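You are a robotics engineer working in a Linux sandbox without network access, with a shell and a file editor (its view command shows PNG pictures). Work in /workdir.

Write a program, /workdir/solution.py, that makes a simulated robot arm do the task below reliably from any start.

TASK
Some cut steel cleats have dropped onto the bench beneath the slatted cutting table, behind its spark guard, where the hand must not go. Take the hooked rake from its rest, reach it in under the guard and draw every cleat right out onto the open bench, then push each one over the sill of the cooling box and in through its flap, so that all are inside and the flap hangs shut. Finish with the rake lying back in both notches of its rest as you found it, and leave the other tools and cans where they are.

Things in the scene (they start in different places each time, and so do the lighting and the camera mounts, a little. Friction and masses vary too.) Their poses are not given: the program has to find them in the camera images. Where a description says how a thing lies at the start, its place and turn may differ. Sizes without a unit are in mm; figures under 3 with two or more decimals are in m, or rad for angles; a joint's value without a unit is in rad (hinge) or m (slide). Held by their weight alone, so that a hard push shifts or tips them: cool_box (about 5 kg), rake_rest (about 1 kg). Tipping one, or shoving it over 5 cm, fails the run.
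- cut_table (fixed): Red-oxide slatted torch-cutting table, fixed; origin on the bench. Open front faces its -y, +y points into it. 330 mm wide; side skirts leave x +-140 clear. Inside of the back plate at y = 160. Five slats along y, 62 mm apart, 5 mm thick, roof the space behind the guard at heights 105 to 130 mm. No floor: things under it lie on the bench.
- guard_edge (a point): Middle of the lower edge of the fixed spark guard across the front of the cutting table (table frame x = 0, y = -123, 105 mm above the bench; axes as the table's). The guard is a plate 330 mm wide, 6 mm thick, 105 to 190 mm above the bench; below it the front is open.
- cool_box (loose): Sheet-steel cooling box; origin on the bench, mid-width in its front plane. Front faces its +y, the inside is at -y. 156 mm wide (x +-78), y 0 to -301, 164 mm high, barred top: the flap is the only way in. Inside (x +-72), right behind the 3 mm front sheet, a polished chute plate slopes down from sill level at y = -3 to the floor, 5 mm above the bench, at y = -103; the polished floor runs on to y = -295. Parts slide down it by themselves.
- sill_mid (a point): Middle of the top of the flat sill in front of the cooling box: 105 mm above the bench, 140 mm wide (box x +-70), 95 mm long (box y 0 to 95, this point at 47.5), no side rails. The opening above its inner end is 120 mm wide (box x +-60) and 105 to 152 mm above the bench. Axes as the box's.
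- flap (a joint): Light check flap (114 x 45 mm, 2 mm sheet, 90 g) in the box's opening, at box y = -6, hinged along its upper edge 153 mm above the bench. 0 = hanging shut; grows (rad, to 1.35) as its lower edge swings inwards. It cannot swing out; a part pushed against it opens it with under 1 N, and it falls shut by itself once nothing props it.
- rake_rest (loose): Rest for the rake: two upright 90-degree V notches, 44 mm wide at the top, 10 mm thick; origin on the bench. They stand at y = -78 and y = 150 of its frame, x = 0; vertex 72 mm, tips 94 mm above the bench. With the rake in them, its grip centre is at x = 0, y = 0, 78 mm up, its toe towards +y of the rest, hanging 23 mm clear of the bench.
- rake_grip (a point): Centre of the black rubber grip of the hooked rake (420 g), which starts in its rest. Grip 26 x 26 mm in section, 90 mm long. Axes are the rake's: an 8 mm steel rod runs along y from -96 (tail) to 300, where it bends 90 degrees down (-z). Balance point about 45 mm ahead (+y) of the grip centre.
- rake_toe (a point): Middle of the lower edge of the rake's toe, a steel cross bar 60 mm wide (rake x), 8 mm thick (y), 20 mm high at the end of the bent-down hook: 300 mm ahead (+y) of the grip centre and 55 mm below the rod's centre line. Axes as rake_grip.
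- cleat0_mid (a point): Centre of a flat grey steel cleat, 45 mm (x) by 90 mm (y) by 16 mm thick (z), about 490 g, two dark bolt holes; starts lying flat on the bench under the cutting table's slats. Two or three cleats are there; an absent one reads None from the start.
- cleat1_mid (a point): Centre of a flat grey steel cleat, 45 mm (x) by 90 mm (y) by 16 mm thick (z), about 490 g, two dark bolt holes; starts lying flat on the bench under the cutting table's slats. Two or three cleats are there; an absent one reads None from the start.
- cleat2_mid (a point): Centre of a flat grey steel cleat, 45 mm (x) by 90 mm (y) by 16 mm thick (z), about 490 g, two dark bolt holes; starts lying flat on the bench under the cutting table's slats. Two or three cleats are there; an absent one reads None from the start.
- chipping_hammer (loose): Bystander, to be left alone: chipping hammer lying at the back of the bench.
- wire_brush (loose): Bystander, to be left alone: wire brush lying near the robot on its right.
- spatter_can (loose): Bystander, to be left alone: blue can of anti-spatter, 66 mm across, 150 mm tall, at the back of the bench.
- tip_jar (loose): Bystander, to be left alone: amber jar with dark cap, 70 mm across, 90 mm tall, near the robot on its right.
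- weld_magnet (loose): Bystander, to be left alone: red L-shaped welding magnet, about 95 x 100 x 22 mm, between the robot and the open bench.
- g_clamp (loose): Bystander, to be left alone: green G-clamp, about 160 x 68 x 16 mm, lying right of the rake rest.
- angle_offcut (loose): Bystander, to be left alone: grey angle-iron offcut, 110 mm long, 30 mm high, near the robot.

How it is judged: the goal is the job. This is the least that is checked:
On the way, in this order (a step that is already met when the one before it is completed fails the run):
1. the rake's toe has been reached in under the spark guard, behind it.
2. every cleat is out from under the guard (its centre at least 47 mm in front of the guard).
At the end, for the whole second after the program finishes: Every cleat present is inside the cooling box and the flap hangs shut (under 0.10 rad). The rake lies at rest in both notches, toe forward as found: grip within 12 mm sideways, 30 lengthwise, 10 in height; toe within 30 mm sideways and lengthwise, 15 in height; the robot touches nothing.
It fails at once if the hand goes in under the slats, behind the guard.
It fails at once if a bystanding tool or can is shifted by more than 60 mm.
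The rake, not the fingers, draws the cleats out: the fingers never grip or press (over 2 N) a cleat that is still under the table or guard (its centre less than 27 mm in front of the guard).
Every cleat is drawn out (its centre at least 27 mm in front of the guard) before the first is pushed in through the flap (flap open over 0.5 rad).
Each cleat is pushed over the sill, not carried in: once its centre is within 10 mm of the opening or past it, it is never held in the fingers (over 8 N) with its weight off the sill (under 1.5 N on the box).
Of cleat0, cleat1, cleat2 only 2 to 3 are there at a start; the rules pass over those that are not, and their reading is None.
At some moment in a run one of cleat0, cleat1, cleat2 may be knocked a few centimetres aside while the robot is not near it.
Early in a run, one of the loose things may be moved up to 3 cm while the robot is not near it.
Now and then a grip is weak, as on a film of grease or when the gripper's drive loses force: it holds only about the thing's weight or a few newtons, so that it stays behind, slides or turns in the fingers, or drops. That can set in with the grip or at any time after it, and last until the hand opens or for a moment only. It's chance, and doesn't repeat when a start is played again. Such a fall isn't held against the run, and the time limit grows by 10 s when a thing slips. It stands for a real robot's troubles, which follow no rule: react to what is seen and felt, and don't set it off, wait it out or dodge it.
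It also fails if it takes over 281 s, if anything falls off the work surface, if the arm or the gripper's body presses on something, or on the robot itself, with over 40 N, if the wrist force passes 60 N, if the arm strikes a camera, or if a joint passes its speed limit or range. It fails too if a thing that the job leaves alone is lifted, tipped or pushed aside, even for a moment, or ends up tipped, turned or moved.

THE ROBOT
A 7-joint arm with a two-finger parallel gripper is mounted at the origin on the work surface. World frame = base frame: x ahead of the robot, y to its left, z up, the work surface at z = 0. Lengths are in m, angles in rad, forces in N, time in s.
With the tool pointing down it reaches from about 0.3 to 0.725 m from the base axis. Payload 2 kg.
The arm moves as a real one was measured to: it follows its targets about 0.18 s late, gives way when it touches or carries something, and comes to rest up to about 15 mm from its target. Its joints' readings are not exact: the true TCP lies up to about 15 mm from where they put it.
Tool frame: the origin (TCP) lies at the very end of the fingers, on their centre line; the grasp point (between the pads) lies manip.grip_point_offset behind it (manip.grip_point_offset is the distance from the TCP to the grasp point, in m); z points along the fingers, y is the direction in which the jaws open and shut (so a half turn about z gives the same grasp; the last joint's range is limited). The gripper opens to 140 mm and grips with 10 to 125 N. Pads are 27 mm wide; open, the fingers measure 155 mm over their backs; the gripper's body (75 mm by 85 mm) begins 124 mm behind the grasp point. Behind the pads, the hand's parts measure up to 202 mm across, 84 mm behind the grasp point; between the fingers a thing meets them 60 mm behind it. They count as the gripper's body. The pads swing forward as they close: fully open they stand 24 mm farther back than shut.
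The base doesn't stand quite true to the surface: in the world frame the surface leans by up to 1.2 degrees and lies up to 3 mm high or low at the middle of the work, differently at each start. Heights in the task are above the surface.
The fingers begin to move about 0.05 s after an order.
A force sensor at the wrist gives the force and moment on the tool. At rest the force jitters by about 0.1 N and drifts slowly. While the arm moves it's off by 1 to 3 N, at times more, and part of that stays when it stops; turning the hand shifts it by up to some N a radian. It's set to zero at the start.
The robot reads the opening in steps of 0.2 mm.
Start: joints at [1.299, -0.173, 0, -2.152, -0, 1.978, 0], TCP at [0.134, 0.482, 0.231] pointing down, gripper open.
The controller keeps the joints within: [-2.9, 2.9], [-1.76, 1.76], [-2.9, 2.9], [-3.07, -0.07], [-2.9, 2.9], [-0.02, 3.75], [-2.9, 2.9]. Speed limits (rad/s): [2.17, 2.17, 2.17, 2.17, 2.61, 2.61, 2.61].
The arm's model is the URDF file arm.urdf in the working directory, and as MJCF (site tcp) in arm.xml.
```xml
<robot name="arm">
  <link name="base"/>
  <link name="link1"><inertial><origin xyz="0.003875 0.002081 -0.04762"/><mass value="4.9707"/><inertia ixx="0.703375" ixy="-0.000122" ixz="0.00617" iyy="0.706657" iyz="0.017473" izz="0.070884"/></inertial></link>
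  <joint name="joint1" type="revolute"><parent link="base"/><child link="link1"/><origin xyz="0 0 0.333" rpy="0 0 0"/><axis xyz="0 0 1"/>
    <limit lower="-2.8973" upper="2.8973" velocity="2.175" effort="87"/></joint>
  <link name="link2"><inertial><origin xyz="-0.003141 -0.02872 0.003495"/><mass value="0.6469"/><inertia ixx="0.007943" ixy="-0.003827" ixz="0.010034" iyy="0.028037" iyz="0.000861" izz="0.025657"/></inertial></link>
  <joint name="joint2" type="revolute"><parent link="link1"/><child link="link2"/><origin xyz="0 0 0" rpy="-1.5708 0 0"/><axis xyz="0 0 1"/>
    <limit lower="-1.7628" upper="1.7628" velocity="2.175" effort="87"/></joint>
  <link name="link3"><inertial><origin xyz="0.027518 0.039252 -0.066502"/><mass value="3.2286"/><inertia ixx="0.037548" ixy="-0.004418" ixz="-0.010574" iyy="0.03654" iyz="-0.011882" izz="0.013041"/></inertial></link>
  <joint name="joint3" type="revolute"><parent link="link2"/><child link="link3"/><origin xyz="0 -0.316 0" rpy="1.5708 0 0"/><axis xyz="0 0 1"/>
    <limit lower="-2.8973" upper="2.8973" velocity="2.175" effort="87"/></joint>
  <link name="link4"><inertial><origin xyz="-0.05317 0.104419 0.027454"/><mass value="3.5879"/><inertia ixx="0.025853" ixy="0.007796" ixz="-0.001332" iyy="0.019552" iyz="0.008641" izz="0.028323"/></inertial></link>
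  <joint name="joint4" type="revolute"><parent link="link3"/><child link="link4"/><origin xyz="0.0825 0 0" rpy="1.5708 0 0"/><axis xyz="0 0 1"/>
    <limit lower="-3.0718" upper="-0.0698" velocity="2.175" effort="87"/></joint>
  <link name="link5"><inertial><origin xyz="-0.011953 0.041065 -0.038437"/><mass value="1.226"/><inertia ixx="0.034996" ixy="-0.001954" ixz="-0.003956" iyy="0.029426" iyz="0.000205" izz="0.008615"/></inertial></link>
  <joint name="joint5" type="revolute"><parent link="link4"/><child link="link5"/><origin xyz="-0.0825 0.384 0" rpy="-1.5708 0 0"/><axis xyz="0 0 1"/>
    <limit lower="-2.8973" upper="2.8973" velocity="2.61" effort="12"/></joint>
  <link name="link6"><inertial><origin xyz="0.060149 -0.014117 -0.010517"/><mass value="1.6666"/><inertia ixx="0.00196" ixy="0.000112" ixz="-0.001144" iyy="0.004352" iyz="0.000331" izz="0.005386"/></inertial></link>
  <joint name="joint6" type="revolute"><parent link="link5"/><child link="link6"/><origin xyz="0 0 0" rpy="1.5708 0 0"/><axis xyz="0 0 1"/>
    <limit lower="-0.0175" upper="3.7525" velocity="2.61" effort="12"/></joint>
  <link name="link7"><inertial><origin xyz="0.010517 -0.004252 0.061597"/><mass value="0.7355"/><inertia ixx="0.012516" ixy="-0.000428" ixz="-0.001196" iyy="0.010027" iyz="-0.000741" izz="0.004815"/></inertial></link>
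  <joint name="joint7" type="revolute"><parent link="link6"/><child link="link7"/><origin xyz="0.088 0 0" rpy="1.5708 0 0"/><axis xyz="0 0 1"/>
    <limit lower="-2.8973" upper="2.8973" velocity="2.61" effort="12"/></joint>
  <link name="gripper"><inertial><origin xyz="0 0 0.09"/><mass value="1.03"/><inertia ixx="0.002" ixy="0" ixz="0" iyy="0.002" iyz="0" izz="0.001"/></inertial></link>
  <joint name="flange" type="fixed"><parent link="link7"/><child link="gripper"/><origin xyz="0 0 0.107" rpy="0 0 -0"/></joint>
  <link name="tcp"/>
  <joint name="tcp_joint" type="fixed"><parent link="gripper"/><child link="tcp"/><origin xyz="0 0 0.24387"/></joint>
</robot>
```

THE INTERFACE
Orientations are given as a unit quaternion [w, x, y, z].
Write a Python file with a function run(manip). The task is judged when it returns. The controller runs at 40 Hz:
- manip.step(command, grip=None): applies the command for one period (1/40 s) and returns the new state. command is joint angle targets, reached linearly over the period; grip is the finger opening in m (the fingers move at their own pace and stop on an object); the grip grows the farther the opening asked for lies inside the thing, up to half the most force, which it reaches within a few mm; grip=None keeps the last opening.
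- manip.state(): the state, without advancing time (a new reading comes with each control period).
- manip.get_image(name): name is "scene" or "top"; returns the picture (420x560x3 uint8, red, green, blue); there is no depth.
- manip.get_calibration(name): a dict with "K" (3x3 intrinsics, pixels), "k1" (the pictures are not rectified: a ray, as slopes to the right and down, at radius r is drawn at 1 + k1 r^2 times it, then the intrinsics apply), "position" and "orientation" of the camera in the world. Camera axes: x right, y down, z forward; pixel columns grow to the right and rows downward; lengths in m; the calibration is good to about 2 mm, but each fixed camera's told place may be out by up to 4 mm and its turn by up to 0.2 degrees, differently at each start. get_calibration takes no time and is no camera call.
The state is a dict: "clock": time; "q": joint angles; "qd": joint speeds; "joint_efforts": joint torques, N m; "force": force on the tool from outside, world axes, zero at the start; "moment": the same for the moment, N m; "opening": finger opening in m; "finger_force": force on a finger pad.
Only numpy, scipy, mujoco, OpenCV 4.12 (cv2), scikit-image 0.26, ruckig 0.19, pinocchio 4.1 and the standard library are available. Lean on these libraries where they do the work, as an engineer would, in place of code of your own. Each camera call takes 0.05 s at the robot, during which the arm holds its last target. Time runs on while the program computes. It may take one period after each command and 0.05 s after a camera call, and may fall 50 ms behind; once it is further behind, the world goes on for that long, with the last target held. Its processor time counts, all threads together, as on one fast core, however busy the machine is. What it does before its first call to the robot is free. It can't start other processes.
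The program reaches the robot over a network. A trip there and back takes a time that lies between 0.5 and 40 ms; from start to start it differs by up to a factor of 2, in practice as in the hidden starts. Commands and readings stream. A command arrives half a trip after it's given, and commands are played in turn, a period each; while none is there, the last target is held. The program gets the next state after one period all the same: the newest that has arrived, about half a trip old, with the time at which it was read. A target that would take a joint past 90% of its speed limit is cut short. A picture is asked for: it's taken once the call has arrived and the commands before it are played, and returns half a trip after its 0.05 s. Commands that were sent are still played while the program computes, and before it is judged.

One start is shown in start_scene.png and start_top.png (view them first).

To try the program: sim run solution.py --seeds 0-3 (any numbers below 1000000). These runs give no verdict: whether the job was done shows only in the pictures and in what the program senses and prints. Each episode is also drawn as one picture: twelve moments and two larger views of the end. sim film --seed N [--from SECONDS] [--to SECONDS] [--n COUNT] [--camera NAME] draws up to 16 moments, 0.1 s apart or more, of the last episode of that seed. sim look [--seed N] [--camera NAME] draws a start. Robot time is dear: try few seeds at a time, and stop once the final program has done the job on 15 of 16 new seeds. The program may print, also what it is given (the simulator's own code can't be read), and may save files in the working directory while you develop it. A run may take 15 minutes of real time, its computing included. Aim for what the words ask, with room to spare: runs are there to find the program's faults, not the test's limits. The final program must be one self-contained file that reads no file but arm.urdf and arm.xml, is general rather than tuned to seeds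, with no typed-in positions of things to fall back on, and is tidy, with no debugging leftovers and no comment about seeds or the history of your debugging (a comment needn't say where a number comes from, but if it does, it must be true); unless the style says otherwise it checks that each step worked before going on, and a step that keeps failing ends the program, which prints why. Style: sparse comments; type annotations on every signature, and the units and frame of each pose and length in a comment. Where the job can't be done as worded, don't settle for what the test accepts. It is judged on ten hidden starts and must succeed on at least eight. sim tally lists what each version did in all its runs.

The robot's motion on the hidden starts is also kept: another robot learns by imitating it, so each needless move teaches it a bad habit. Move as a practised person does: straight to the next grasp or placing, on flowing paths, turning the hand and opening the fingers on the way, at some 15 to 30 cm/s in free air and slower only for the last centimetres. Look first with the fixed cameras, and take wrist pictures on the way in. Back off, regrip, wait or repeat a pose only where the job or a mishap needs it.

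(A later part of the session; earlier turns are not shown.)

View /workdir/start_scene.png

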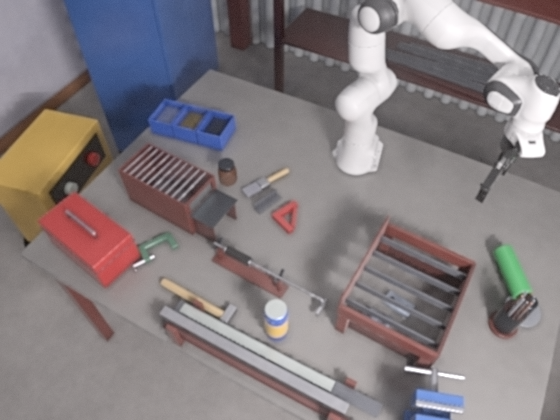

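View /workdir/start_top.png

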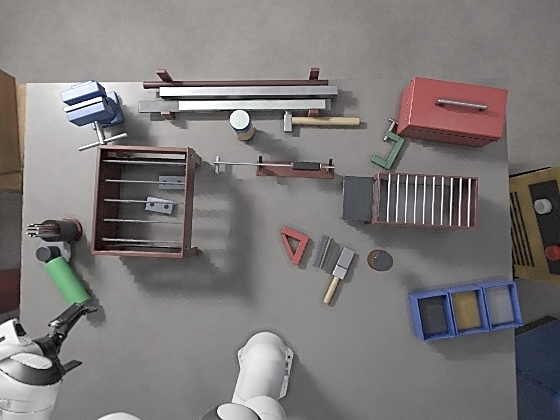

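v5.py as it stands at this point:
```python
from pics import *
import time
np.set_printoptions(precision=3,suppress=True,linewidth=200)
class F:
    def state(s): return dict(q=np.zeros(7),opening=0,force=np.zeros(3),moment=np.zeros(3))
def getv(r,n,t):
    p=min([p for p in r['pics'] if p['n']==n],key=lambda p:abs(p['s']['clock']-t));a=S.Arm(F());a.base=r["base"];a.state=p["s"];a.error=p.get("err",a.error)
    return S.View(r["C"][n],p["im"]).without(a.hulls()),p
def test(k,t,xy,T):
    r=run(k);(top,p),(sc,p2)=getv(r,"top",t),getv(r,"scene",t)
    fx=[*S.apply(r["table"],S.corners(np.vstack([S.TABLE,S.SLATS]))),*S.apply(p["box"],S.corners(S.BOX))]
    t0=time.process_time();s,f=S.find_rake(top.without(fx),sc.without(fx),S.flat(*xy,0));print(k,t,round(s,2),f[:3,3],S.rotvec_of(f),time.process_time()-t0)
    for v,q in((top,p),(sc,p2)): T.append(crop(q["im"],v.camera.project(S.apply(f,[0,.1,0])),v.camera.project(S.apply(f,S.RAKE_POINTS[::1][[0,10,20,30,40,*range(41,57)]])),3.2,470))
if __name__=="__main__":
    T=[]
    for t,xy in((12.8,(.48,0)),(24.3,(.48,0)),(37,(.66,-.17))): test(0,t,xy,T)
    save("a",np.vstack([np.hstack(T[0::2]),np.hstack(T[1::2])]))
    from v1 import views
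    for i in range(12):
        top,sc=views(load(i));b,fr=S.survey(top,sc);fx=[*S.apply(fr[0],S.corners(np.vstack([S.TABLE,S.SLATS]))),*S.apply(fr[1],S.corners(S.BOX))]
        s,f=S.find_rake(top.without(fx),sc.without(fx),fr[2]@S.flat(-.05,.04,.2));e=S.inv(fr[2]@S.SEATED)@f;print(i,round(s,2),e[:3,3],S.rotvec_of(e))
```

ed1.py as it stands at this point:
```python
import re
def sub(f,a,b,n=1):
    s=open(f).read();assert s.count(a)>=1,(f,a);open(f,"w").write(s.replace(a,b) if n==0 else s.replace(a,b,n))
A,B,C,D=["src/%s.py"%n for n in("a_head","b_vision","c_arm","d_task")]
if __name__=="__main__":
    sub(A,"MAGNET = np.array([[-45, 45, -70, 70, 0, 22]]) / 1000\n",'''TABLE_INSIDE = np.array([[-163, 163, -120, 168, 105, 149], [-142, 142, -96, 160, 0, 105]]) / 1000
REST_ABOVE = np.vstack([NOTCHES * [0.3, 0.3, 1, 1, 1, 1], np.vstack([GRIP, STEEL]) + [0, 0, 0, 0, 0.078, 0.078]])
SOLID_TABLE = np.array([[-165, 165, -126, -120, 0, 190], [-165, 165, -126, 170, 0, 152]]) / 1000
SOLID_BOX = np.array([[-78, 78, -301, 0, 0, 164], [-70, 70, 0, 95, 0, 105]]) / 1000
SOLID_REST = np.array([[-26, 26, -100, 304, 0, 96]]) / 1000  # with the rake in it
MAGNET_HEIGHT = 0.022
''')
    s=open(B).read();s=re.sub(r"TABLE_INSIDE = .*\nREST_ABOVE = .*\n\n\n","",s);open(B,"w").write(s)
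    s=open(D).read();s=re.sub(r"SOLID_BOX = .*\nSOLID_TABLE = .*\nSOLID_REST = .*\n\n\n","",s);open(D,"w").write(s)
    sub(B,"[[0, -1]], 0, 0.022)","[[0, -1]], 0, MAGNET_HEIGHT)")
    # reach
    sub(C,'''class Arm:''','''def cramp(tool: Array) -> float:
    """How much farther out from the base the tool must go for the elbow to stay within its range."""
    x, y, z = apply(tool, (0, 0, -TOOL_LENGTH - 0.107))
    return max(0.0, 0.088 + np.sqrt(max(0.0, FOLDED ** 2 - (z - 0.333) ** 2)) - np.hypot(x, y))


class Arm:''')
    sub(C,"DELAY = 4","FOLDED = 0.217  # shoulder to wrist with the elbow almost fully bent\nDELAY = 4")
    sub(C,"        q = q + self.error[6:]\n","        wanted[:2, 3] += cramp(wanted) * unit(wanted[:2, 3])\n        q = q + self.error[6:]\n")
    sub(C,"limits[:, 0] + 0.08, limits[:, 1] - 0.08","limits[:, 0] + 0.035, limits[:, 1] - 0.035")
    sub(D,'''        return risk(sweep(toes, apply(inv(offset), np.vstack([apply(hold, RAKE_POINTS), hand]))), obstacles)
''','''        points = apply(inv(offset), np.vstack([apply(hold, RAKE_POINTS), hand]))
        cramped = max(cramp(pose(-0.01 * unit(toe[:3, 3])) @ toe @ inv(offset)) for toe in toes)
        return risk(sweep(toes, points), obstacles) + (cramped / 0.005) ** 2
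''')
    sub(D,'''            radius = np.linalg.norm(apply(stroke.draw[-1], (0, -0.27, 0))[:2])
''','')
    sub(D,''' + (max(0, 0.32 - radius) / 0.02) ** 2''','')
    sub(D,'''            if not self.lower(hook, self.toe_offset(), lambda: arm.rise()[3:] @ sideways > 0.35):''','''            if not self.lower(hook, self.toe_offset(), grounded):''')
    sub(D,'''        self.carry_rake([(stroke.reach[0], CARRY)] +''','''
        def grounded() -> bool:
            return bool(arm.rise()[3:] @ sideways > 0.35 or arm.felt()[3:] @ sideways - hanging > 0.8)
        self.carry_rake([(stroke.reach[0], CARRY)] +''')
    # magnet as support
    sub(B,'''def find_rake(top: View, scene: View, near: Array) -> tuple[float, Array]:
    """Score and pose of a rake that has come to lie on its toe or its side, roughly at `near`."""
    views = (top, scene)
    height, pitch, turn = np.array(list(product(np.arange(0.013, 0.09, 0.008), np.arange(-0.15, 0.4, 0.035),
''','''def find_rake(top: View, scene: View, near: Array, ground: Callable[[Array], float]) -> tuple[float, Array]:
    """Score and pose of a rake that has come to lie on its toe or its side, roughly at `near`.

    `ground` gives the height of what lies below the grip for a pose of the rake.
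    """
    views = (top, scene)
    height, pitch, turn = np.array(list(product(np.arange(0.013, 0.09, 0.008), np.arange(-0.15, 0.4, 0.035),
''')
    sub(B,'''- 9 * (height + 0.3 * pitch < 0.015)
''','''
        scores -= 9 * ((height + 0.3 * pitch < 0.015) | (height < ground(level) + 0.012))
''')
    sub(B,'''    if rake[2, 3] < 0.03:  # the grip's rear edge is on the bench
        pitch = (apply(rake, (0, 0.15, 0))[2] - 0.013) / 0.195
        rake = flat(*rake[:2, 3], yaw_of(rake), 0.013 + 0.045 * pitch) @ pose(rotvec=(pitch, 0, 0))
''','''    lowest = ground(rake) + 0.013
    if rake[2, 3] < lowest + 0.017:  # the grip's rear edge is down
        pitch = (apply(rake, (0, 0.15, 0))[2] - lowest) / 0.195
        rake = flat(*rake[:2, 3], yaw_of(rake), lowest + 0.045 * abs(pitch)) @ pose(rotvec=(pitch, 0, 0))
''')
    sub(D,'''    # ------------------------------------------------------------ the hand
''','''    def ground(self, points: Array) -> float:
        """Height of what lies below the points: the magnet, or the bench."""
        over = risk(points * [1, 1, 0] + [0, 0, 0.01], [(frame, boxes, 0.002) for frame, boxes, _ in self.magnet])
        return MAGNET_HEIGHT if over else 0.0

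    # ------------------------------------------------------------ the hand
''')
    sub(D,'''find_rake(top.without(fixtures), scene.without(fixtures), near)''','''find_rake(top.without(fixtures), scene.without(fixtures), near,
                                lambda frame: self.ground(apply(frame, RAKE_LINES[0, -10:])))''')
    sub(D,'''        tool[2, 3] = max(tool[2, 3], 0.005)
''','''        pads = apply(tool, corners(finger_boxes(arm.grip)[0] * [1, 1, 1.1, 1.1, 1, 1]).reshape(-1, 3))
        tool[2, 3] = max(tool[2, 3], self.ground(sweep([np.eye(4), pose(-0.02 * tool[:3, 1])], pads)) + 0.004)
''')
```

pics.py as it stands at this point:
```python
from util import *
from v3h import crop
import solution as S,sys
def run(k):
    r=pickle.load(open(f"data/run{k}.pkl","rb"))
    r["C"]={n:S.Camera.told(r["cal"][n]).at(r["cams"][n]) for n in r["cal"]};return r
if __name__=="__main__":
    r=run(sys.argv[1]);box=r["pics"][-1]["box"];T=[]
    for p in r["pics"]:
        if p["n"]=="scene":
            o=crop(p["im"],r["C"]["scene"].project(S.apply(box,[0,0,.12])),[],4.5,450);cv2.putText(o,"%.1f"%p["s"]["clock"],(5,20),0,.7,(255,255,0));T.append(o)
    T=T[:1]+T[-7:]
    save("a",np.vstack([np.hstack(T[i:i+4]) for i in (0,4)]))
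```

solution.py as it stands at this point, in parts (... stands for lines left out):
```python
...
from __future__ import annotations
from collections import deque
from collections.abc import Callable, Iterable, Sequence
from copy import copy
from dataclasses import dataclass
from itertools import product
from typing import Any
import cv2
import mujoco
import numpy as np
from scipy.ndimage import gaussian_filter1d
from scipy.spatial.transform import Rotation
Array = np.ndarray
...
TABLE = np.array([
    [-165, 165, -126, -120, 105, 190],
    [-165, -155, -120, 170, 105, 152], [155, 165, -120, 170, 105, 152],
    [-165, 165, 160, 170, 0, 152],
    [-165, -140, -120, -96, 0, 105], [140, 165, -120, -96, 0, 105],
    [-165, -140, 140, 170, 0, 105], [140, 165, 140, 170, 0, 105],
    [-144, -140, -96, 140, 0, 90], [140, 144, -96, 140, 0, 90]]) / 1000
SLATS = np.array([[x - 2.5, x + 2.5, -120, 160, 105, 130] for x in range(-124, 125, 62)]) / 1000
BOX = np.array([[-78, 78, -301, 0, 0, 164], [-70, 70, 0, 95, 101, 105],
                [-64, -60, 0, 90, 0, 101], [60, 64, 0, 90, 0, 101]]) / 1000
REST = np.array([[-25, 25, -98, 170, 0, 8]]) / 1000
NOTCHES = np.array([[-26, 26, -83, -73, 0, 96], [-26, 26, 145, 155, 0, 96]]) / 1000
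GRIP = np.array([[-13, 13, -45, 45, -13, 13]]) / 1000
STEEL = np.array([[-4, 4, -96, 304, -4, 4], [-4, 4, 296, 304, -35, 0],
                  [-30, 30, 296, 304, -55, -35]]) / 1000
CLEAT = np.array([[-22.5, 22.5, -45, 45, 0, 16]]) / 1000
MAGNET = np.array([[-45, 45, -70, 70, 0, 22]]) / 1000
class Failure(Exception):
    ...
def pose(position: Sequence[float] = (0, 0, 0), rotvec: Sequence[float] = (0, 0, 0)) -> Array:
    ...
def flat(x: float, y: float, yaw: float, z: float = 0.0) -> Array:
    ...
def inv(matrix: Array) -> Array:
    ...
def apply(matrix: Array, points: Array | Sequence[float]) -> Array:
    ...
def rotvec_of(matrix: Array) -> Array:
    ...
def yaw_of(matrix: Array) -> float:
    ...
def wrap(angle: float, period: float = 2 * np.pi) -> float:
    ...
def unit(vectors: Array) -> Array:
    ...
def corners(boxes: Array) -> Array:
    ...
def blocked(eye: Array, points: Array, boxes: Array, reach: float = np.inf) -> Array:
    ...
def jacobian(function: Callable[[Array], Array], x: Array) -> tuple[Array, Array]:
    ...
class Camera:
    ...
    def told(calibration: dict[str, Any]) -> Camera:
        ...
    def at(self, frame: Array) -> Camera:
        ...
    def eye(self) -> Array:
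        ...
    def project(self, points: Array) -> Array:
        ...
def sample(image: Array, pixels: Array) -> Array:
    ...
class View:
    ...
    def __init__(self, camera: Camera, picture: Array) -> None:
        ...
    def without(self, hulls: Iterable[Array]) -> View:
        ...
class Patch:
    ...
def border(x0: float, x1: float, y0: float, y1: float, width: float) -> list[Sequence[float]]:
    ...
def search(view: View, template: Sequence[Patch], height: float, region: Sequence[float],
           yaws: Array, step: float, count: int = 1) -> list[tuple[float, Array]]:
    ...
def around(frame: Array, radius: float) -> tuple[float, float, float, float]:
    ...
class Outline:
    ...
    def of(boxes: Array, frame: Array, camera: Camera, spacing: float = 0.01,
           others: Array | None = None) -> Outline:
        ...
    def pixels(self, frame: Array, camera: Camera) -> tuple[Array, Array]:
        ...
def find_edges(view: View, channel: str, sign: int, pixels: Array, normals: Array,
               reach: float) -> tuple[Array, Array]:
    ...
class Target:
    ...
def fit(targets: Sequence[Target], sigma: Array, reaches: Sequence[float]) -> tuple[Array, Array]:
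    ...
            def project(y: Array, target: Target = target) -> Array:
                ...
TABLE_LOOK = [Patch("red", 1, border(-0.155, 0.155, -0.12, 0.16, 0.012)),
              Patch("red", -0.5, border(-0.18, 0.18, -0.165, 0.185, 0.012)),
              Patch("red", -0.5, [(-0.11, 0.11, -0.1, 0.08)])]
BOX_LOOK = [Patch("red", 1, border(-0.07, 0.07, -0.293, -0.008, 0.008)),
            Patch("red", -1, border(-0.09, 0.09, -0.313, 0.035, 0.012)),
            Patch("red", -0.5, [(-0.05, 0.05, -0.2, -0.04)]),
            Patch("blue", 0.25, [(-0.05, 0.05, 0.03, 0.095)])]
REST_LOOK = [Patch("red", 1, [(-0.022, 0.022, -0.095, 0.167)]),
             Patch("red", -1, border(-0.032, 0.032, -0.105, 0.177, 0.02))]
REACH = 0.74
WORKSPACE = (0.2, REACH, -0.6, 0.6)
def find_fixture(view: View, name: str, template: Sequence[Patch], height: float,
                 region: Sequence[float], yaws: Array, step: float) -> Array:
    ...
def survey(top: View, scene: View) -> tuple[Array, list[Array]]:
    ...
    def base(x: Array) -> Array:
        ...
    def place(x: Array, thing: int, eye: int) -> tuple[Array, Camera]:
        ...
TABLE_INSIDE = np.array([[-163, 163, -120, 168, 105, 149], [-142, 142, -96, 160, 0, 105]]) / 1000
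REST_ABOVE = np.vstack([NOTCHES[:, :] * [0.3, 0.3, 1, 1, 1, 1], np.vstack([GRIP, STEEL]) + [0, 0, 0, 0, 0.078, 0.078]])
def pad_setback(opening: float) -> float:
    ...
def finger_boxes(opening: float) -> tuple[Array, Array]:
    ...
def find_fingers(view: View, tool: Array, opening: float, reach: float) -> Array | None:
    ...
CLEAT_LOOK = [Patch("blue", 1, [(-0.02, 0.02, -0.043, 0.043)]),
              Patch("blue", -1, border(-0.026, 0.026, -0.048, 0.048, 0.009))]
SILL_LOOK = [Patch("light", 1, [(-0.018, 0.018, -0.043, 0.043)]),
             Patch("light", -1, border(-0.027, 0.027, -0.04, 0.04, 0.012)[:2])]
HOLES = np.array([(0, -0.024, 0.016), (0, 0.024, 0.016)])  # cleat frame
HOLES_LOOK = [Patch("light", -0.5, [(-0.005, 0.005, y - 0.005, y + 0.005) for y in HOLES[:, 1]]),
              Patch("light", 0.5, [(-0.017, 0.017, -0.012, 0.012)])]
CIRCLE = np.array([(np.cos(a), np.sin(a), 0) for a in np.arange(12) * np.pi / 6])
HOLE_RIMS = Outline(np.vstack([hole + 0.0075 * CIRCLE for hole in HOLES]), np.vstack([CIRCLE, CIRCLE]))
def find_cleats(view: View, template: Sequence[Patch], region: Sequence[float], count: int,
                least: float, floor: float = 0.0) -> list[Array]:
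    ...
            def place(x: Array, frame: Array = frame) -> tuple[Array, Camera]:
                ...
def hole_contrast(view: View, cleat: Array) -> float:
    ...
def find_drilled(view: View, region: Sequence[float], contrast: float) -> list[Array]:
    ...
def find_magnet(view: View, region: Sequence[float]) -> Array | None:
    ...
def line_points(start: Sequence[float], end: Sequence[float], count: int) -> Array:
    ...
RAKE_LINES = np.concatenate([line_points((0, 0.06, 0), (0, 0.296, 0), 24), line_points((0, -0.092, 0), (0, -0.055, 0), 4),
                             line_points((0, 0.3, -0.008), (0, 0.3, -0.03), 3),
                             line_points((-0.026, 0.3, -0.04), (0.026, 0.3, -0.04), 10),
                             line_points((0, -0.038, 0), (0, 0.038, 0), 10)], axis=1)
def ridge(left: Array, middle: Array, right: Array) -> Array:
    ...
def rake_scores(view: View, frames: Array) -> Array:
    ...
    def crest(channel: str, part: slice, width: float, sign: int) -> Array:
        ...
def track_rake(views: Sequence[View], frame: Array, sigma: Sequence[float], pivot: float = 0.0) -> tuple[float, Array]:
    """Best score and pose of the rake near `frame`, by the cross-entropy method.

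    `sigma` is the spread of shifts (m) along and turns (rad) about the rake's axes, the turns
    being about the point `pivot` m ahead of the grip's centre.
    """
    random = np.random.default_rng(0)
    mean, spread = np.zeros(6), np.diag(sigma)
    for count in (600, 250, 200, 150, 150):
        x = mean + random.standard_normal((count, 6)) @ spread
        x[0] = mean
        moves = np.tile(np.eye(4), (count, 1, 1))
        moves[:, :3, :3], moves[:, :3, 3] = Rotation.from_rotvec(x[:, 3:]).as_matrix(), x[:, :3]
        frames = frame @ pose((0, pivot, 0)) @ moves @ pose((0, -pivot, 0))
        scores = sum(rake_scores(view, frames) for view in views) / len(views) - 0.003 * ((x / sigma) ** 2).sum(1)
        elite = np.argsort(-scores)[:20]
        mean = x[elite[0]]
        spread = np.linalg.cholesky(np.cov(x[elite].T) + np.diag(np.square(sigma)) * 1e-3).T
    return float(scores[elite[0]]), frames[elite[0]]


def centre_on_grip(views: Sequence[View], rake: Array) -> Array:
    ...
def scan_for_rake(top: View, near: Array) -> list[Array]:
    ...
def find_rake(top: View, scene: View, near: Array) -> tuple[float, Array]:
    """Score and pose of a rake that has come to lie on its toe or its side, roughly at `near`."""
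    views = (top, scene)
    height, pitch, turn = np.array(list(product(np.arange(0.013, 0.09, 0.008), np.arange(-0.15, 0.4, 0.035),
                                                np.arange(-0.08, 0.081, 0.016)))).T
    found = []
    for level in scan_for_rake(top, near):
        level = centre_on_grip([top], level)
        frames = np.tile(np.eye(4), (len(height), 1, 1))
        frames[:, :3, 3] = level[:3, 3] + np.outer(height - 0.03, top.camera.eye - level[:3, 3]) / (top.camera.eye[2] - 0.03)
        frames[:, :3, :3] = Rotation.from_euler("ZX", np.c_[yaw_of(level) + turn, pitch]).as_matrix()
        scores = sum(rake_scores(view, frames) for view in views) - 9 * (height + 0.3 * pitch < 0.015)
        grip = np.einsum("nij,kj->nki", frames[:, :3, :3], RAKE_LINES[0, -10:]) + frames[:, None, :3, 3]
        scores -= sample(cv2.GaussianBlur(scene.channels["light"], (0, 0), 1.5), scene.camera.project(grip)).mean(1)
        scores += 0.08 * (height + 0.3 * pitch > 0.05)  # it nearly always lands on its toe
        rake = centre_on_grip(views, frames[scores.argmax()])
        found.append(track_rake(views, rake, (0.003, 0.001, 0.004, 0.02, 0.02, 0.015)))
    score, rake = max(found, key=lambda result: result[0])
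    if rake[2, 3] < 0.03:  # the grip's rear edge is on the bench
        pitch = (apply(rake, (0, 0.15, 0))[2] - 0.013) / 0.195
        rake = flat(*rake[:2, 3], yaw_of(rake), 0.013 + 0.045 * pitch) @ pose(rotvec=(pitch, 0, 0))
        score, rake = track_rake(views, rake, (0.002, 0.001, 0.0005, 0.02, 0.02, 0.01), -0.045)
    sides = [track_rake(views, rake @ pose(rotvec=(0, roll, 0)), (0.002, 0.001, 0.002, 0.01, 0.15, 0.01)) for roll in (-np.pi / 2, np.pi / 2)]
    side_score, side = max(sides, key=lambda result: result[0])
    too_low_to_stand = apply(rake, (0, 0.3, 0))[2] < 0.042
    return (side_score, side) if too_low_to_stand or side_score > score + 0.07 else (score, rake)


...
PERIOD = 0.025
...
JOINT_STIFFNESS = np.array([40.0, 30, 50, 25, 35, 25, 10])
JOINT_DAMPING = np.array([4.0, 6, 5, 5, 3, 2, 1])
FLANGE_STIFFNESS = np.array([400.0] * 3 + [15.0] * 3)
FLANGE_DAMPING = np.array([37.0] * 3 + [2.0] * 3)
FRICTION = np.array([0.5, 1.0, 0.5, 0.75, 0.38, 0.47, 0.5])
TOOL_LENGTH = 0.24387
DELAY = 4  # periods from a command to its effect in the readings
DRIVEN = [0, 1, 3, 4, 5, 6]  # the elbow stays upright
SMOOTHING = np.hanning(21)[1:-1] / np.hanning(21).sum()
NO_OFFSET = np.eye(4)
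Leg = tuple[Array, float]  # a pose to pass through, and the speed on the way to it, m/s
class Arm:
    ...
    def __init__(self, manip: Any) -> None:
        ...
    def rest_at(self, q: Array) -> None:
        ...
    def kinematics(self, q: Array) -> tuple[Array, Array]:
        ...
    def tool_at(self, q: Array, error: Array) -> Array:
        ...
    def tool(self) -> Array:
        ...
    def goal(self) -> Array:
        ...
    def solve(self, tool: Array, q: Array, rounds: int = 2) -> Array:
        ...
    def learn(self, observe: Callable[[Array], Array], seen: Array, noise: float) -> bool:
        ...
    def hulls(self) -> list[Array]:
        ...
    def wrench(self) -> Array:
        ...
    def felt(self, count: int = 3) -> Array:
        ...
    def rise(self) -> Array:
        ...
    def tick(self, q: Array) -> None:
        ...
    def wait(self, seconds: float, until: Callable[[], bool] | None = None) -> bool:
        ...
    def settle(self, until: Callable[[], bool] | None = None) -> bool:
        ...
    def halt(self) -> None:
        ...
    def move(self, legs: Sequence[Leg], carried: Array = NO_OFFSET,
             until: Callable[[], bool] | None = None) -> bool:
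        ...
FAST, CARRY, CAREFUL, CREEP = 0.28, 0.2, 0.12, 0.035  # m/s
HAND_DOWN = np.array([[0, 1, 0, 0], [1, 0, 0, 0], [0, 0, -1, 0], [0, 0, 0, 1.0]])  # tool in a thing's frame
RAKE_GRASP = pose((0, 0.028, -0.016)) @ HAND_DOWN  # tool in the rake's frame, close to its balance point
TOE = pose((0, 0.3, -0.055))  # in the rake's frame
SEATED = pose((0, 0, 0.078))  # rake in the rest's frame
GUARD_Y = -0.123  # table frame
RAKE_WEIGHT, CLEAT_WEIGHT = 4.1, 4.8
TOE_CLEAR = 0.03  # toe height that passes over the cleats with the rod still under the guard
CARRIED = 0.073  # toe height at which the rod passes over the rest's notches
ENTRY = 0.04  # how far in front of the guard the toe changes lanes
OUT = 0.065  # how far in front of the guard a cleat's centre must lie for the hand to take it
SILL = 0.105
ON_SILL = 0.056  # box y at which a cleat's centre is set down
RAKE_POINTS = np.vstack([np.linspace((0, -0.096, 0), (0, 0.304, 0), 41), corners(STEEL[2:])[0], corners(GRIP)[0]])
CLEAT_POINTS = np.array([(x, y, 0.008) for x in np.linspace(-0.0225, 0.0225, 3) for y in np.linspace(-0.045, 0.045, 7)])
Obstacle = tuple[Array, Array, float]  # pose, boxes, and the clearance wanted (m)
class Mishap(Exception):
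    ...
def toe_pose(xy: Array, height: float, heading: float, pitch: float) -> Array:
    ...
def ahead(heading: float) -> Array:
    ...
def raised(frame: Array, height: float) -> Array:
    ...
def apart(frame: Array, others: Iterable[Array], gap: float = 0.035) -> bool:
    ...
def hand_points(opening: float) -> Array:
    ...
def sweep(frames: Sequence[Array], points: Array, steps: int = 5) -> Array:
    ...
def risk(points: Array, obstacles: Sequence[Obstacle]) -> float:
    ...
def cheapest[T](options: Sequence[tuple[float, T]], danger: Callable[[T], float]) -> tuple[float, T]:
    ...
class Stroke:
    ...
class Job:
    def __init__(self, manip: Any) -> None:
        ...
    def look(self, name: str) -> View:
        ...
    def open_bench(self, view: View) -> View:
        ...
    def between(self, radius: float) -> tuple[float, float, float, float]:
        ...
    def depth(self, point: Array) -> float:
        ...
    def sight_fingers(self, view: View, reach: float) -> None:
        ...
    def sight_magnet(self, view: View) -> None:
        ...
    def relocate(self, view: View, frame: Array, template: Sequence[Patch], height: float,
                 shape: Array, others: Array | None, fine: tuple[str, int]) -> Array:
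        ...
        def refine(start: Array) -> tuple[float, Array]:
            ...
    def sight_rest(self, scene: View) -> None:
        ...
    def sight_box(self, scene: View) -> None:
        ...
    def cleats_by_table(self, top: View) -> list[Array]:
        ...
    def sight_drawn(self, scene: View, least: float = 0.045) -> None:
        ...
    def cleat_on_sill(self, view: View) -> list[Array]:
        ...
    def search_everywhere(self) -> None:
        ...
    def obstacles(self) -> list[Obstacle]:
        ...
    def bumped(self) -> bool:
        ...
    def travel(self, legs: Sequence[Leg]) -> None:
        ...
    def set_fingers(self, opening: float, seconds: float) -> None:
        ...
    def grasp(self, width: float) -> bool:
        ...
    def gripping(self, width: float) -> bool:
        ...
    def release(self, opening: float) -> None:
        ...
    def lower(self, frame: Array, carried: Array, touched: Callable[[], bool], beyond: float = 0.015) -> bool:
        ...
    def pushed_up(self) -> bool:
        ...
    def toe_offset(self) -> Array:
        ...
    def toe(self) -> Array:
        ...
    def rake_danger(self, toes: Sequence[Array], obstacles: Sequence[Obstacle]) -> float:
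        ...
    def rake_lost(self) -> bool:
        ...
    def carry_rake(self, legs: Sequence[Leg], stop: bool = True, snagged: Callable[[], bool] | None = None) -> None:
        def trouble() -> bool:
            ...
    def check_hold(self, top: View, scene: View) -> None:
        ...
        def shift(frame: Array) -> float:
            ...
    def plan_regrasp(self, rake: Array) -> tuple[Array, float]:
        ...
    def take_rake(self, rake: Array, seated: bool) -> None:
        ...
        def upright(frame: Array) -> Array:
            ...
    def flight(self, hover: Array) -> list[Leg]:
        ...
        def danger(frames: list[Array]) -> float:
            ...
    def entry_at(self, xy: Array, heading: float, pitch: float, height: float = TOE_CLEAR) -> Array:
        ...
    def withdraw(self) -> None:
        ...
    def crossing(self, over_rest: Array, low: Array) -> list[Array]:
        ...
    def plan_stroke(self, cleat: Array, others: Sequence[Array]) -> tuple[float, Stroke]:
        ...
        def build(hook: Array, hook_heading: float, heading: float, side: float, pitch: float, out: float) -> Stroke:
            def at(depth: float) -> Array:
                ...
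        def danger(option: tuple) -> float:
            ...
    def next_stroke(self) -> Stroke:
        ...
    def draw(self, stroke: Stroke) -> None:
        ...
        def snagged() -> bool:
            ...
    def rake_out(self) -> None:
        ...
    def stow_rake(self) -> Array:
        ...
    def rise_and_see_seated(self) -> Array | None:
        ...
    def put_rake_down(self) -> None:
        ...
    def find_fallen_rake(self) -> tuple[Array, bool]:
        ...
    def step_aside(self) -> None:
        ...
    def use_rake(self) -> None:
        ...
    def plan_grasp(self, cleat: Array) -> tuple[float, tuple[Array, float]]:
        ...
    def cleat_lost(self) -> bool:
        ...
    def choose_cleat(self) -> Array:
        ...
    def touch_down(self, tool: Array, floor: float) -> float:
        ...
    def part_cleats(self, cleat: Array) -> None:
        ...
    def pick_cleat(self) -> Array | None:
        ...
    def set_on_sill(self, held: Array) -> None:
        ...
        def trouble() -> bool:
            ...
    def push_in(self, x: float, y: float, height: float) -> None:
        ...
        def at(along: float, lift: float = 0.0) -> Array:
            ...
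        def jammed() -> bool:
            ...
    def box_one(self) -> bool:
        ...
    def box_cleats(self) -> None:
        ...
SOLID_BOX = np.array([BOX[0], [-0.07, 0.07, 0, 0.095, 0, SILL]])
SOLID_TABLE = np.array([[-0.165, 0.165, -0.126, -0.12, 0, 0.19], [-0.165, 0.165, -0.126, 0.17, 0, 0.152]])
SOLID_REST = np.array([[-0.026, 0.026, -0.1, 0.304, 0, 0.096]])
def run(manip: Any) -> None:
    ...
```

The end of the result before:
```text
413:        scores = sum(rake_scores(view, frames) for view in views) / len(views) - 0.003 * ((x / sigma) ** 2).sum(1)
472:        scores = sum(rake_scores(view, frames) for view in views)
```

```bash
cd /workdir && cat > ed2.py <<'E'
from ed1 import *
sub(D,'''        pads = apply(tool, corners(finger_boxes(arm.grip)[0] * [1, 1, 1.1, 1.1, 1, 1]).reshape(-1, 3))
        tool[2, 3] = max(tool[2, 3], self.ground(sweep([np.eye(4), pose(-0.02 * tool[:3, 1])], pads)) + 0.004)
''','''        jaws = list(product((-0.0135, 0.0135), np.linspace(-1, 1, 9) * (arm.grip / 2 + 0.008), [0]))
        tool[2, 3] = max(tool[2, 3], self.ground(apply(tool, jaws)) + 0.004)
''')
sub(B,"for view in views) \n","for view in views)\n")
E
python ed2.py
cat > build.sh <<'E'
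cat src/[a-z]_*.py > soldbg.py
grep -v -e 'print("  ' -e '\.dbg' soldbg.py > solution.py
E
sed -i 's/import solution as S/import soldbg as S/' *.py; sh build.sh
cat > d3.py <<'E'
from v5 import *
r=run(3);T=[]
for t in(0,33):
  for n in("top","scene"):
    v,p=getv(r,n,t);T.append(crop(p["im"],v.camera.project(np.array([.32,-.05,0.])),np.zeros((0,2)),5,470))
save("a",np.hstack(T))
(top,p),(sc,p2)=getv(r,"top",33),getv(r,"scene",33)
fx=[*S.apply(r["table"],S.corners(np.vstack([S.TABLE,S.SLATS]))),*S.apply(p["box"],S.corners(S.BOX))]
for g in(0,.022):
    s,f=S.find_rake(top.without(fx),sc.without(fx),S.flat(.32,-.05,0),lambda f:g);print(s,f[:3,3],S.rotvec_of(f),(f@S.TOE)[:3,3])
E
python d3.py
```

View /workdir/pics/a.png

```text
0.48885866890730684 [ 0.321 -0.105  0.019] [ 0.15  -0.011  0.011] [0.318 0.2   0.01 ]
0.4430862754248399 [ 0.323 -0.102  0.038] [ 0.057 -0.001  0.005] [ 0.322  0.2   -0.   ]
```

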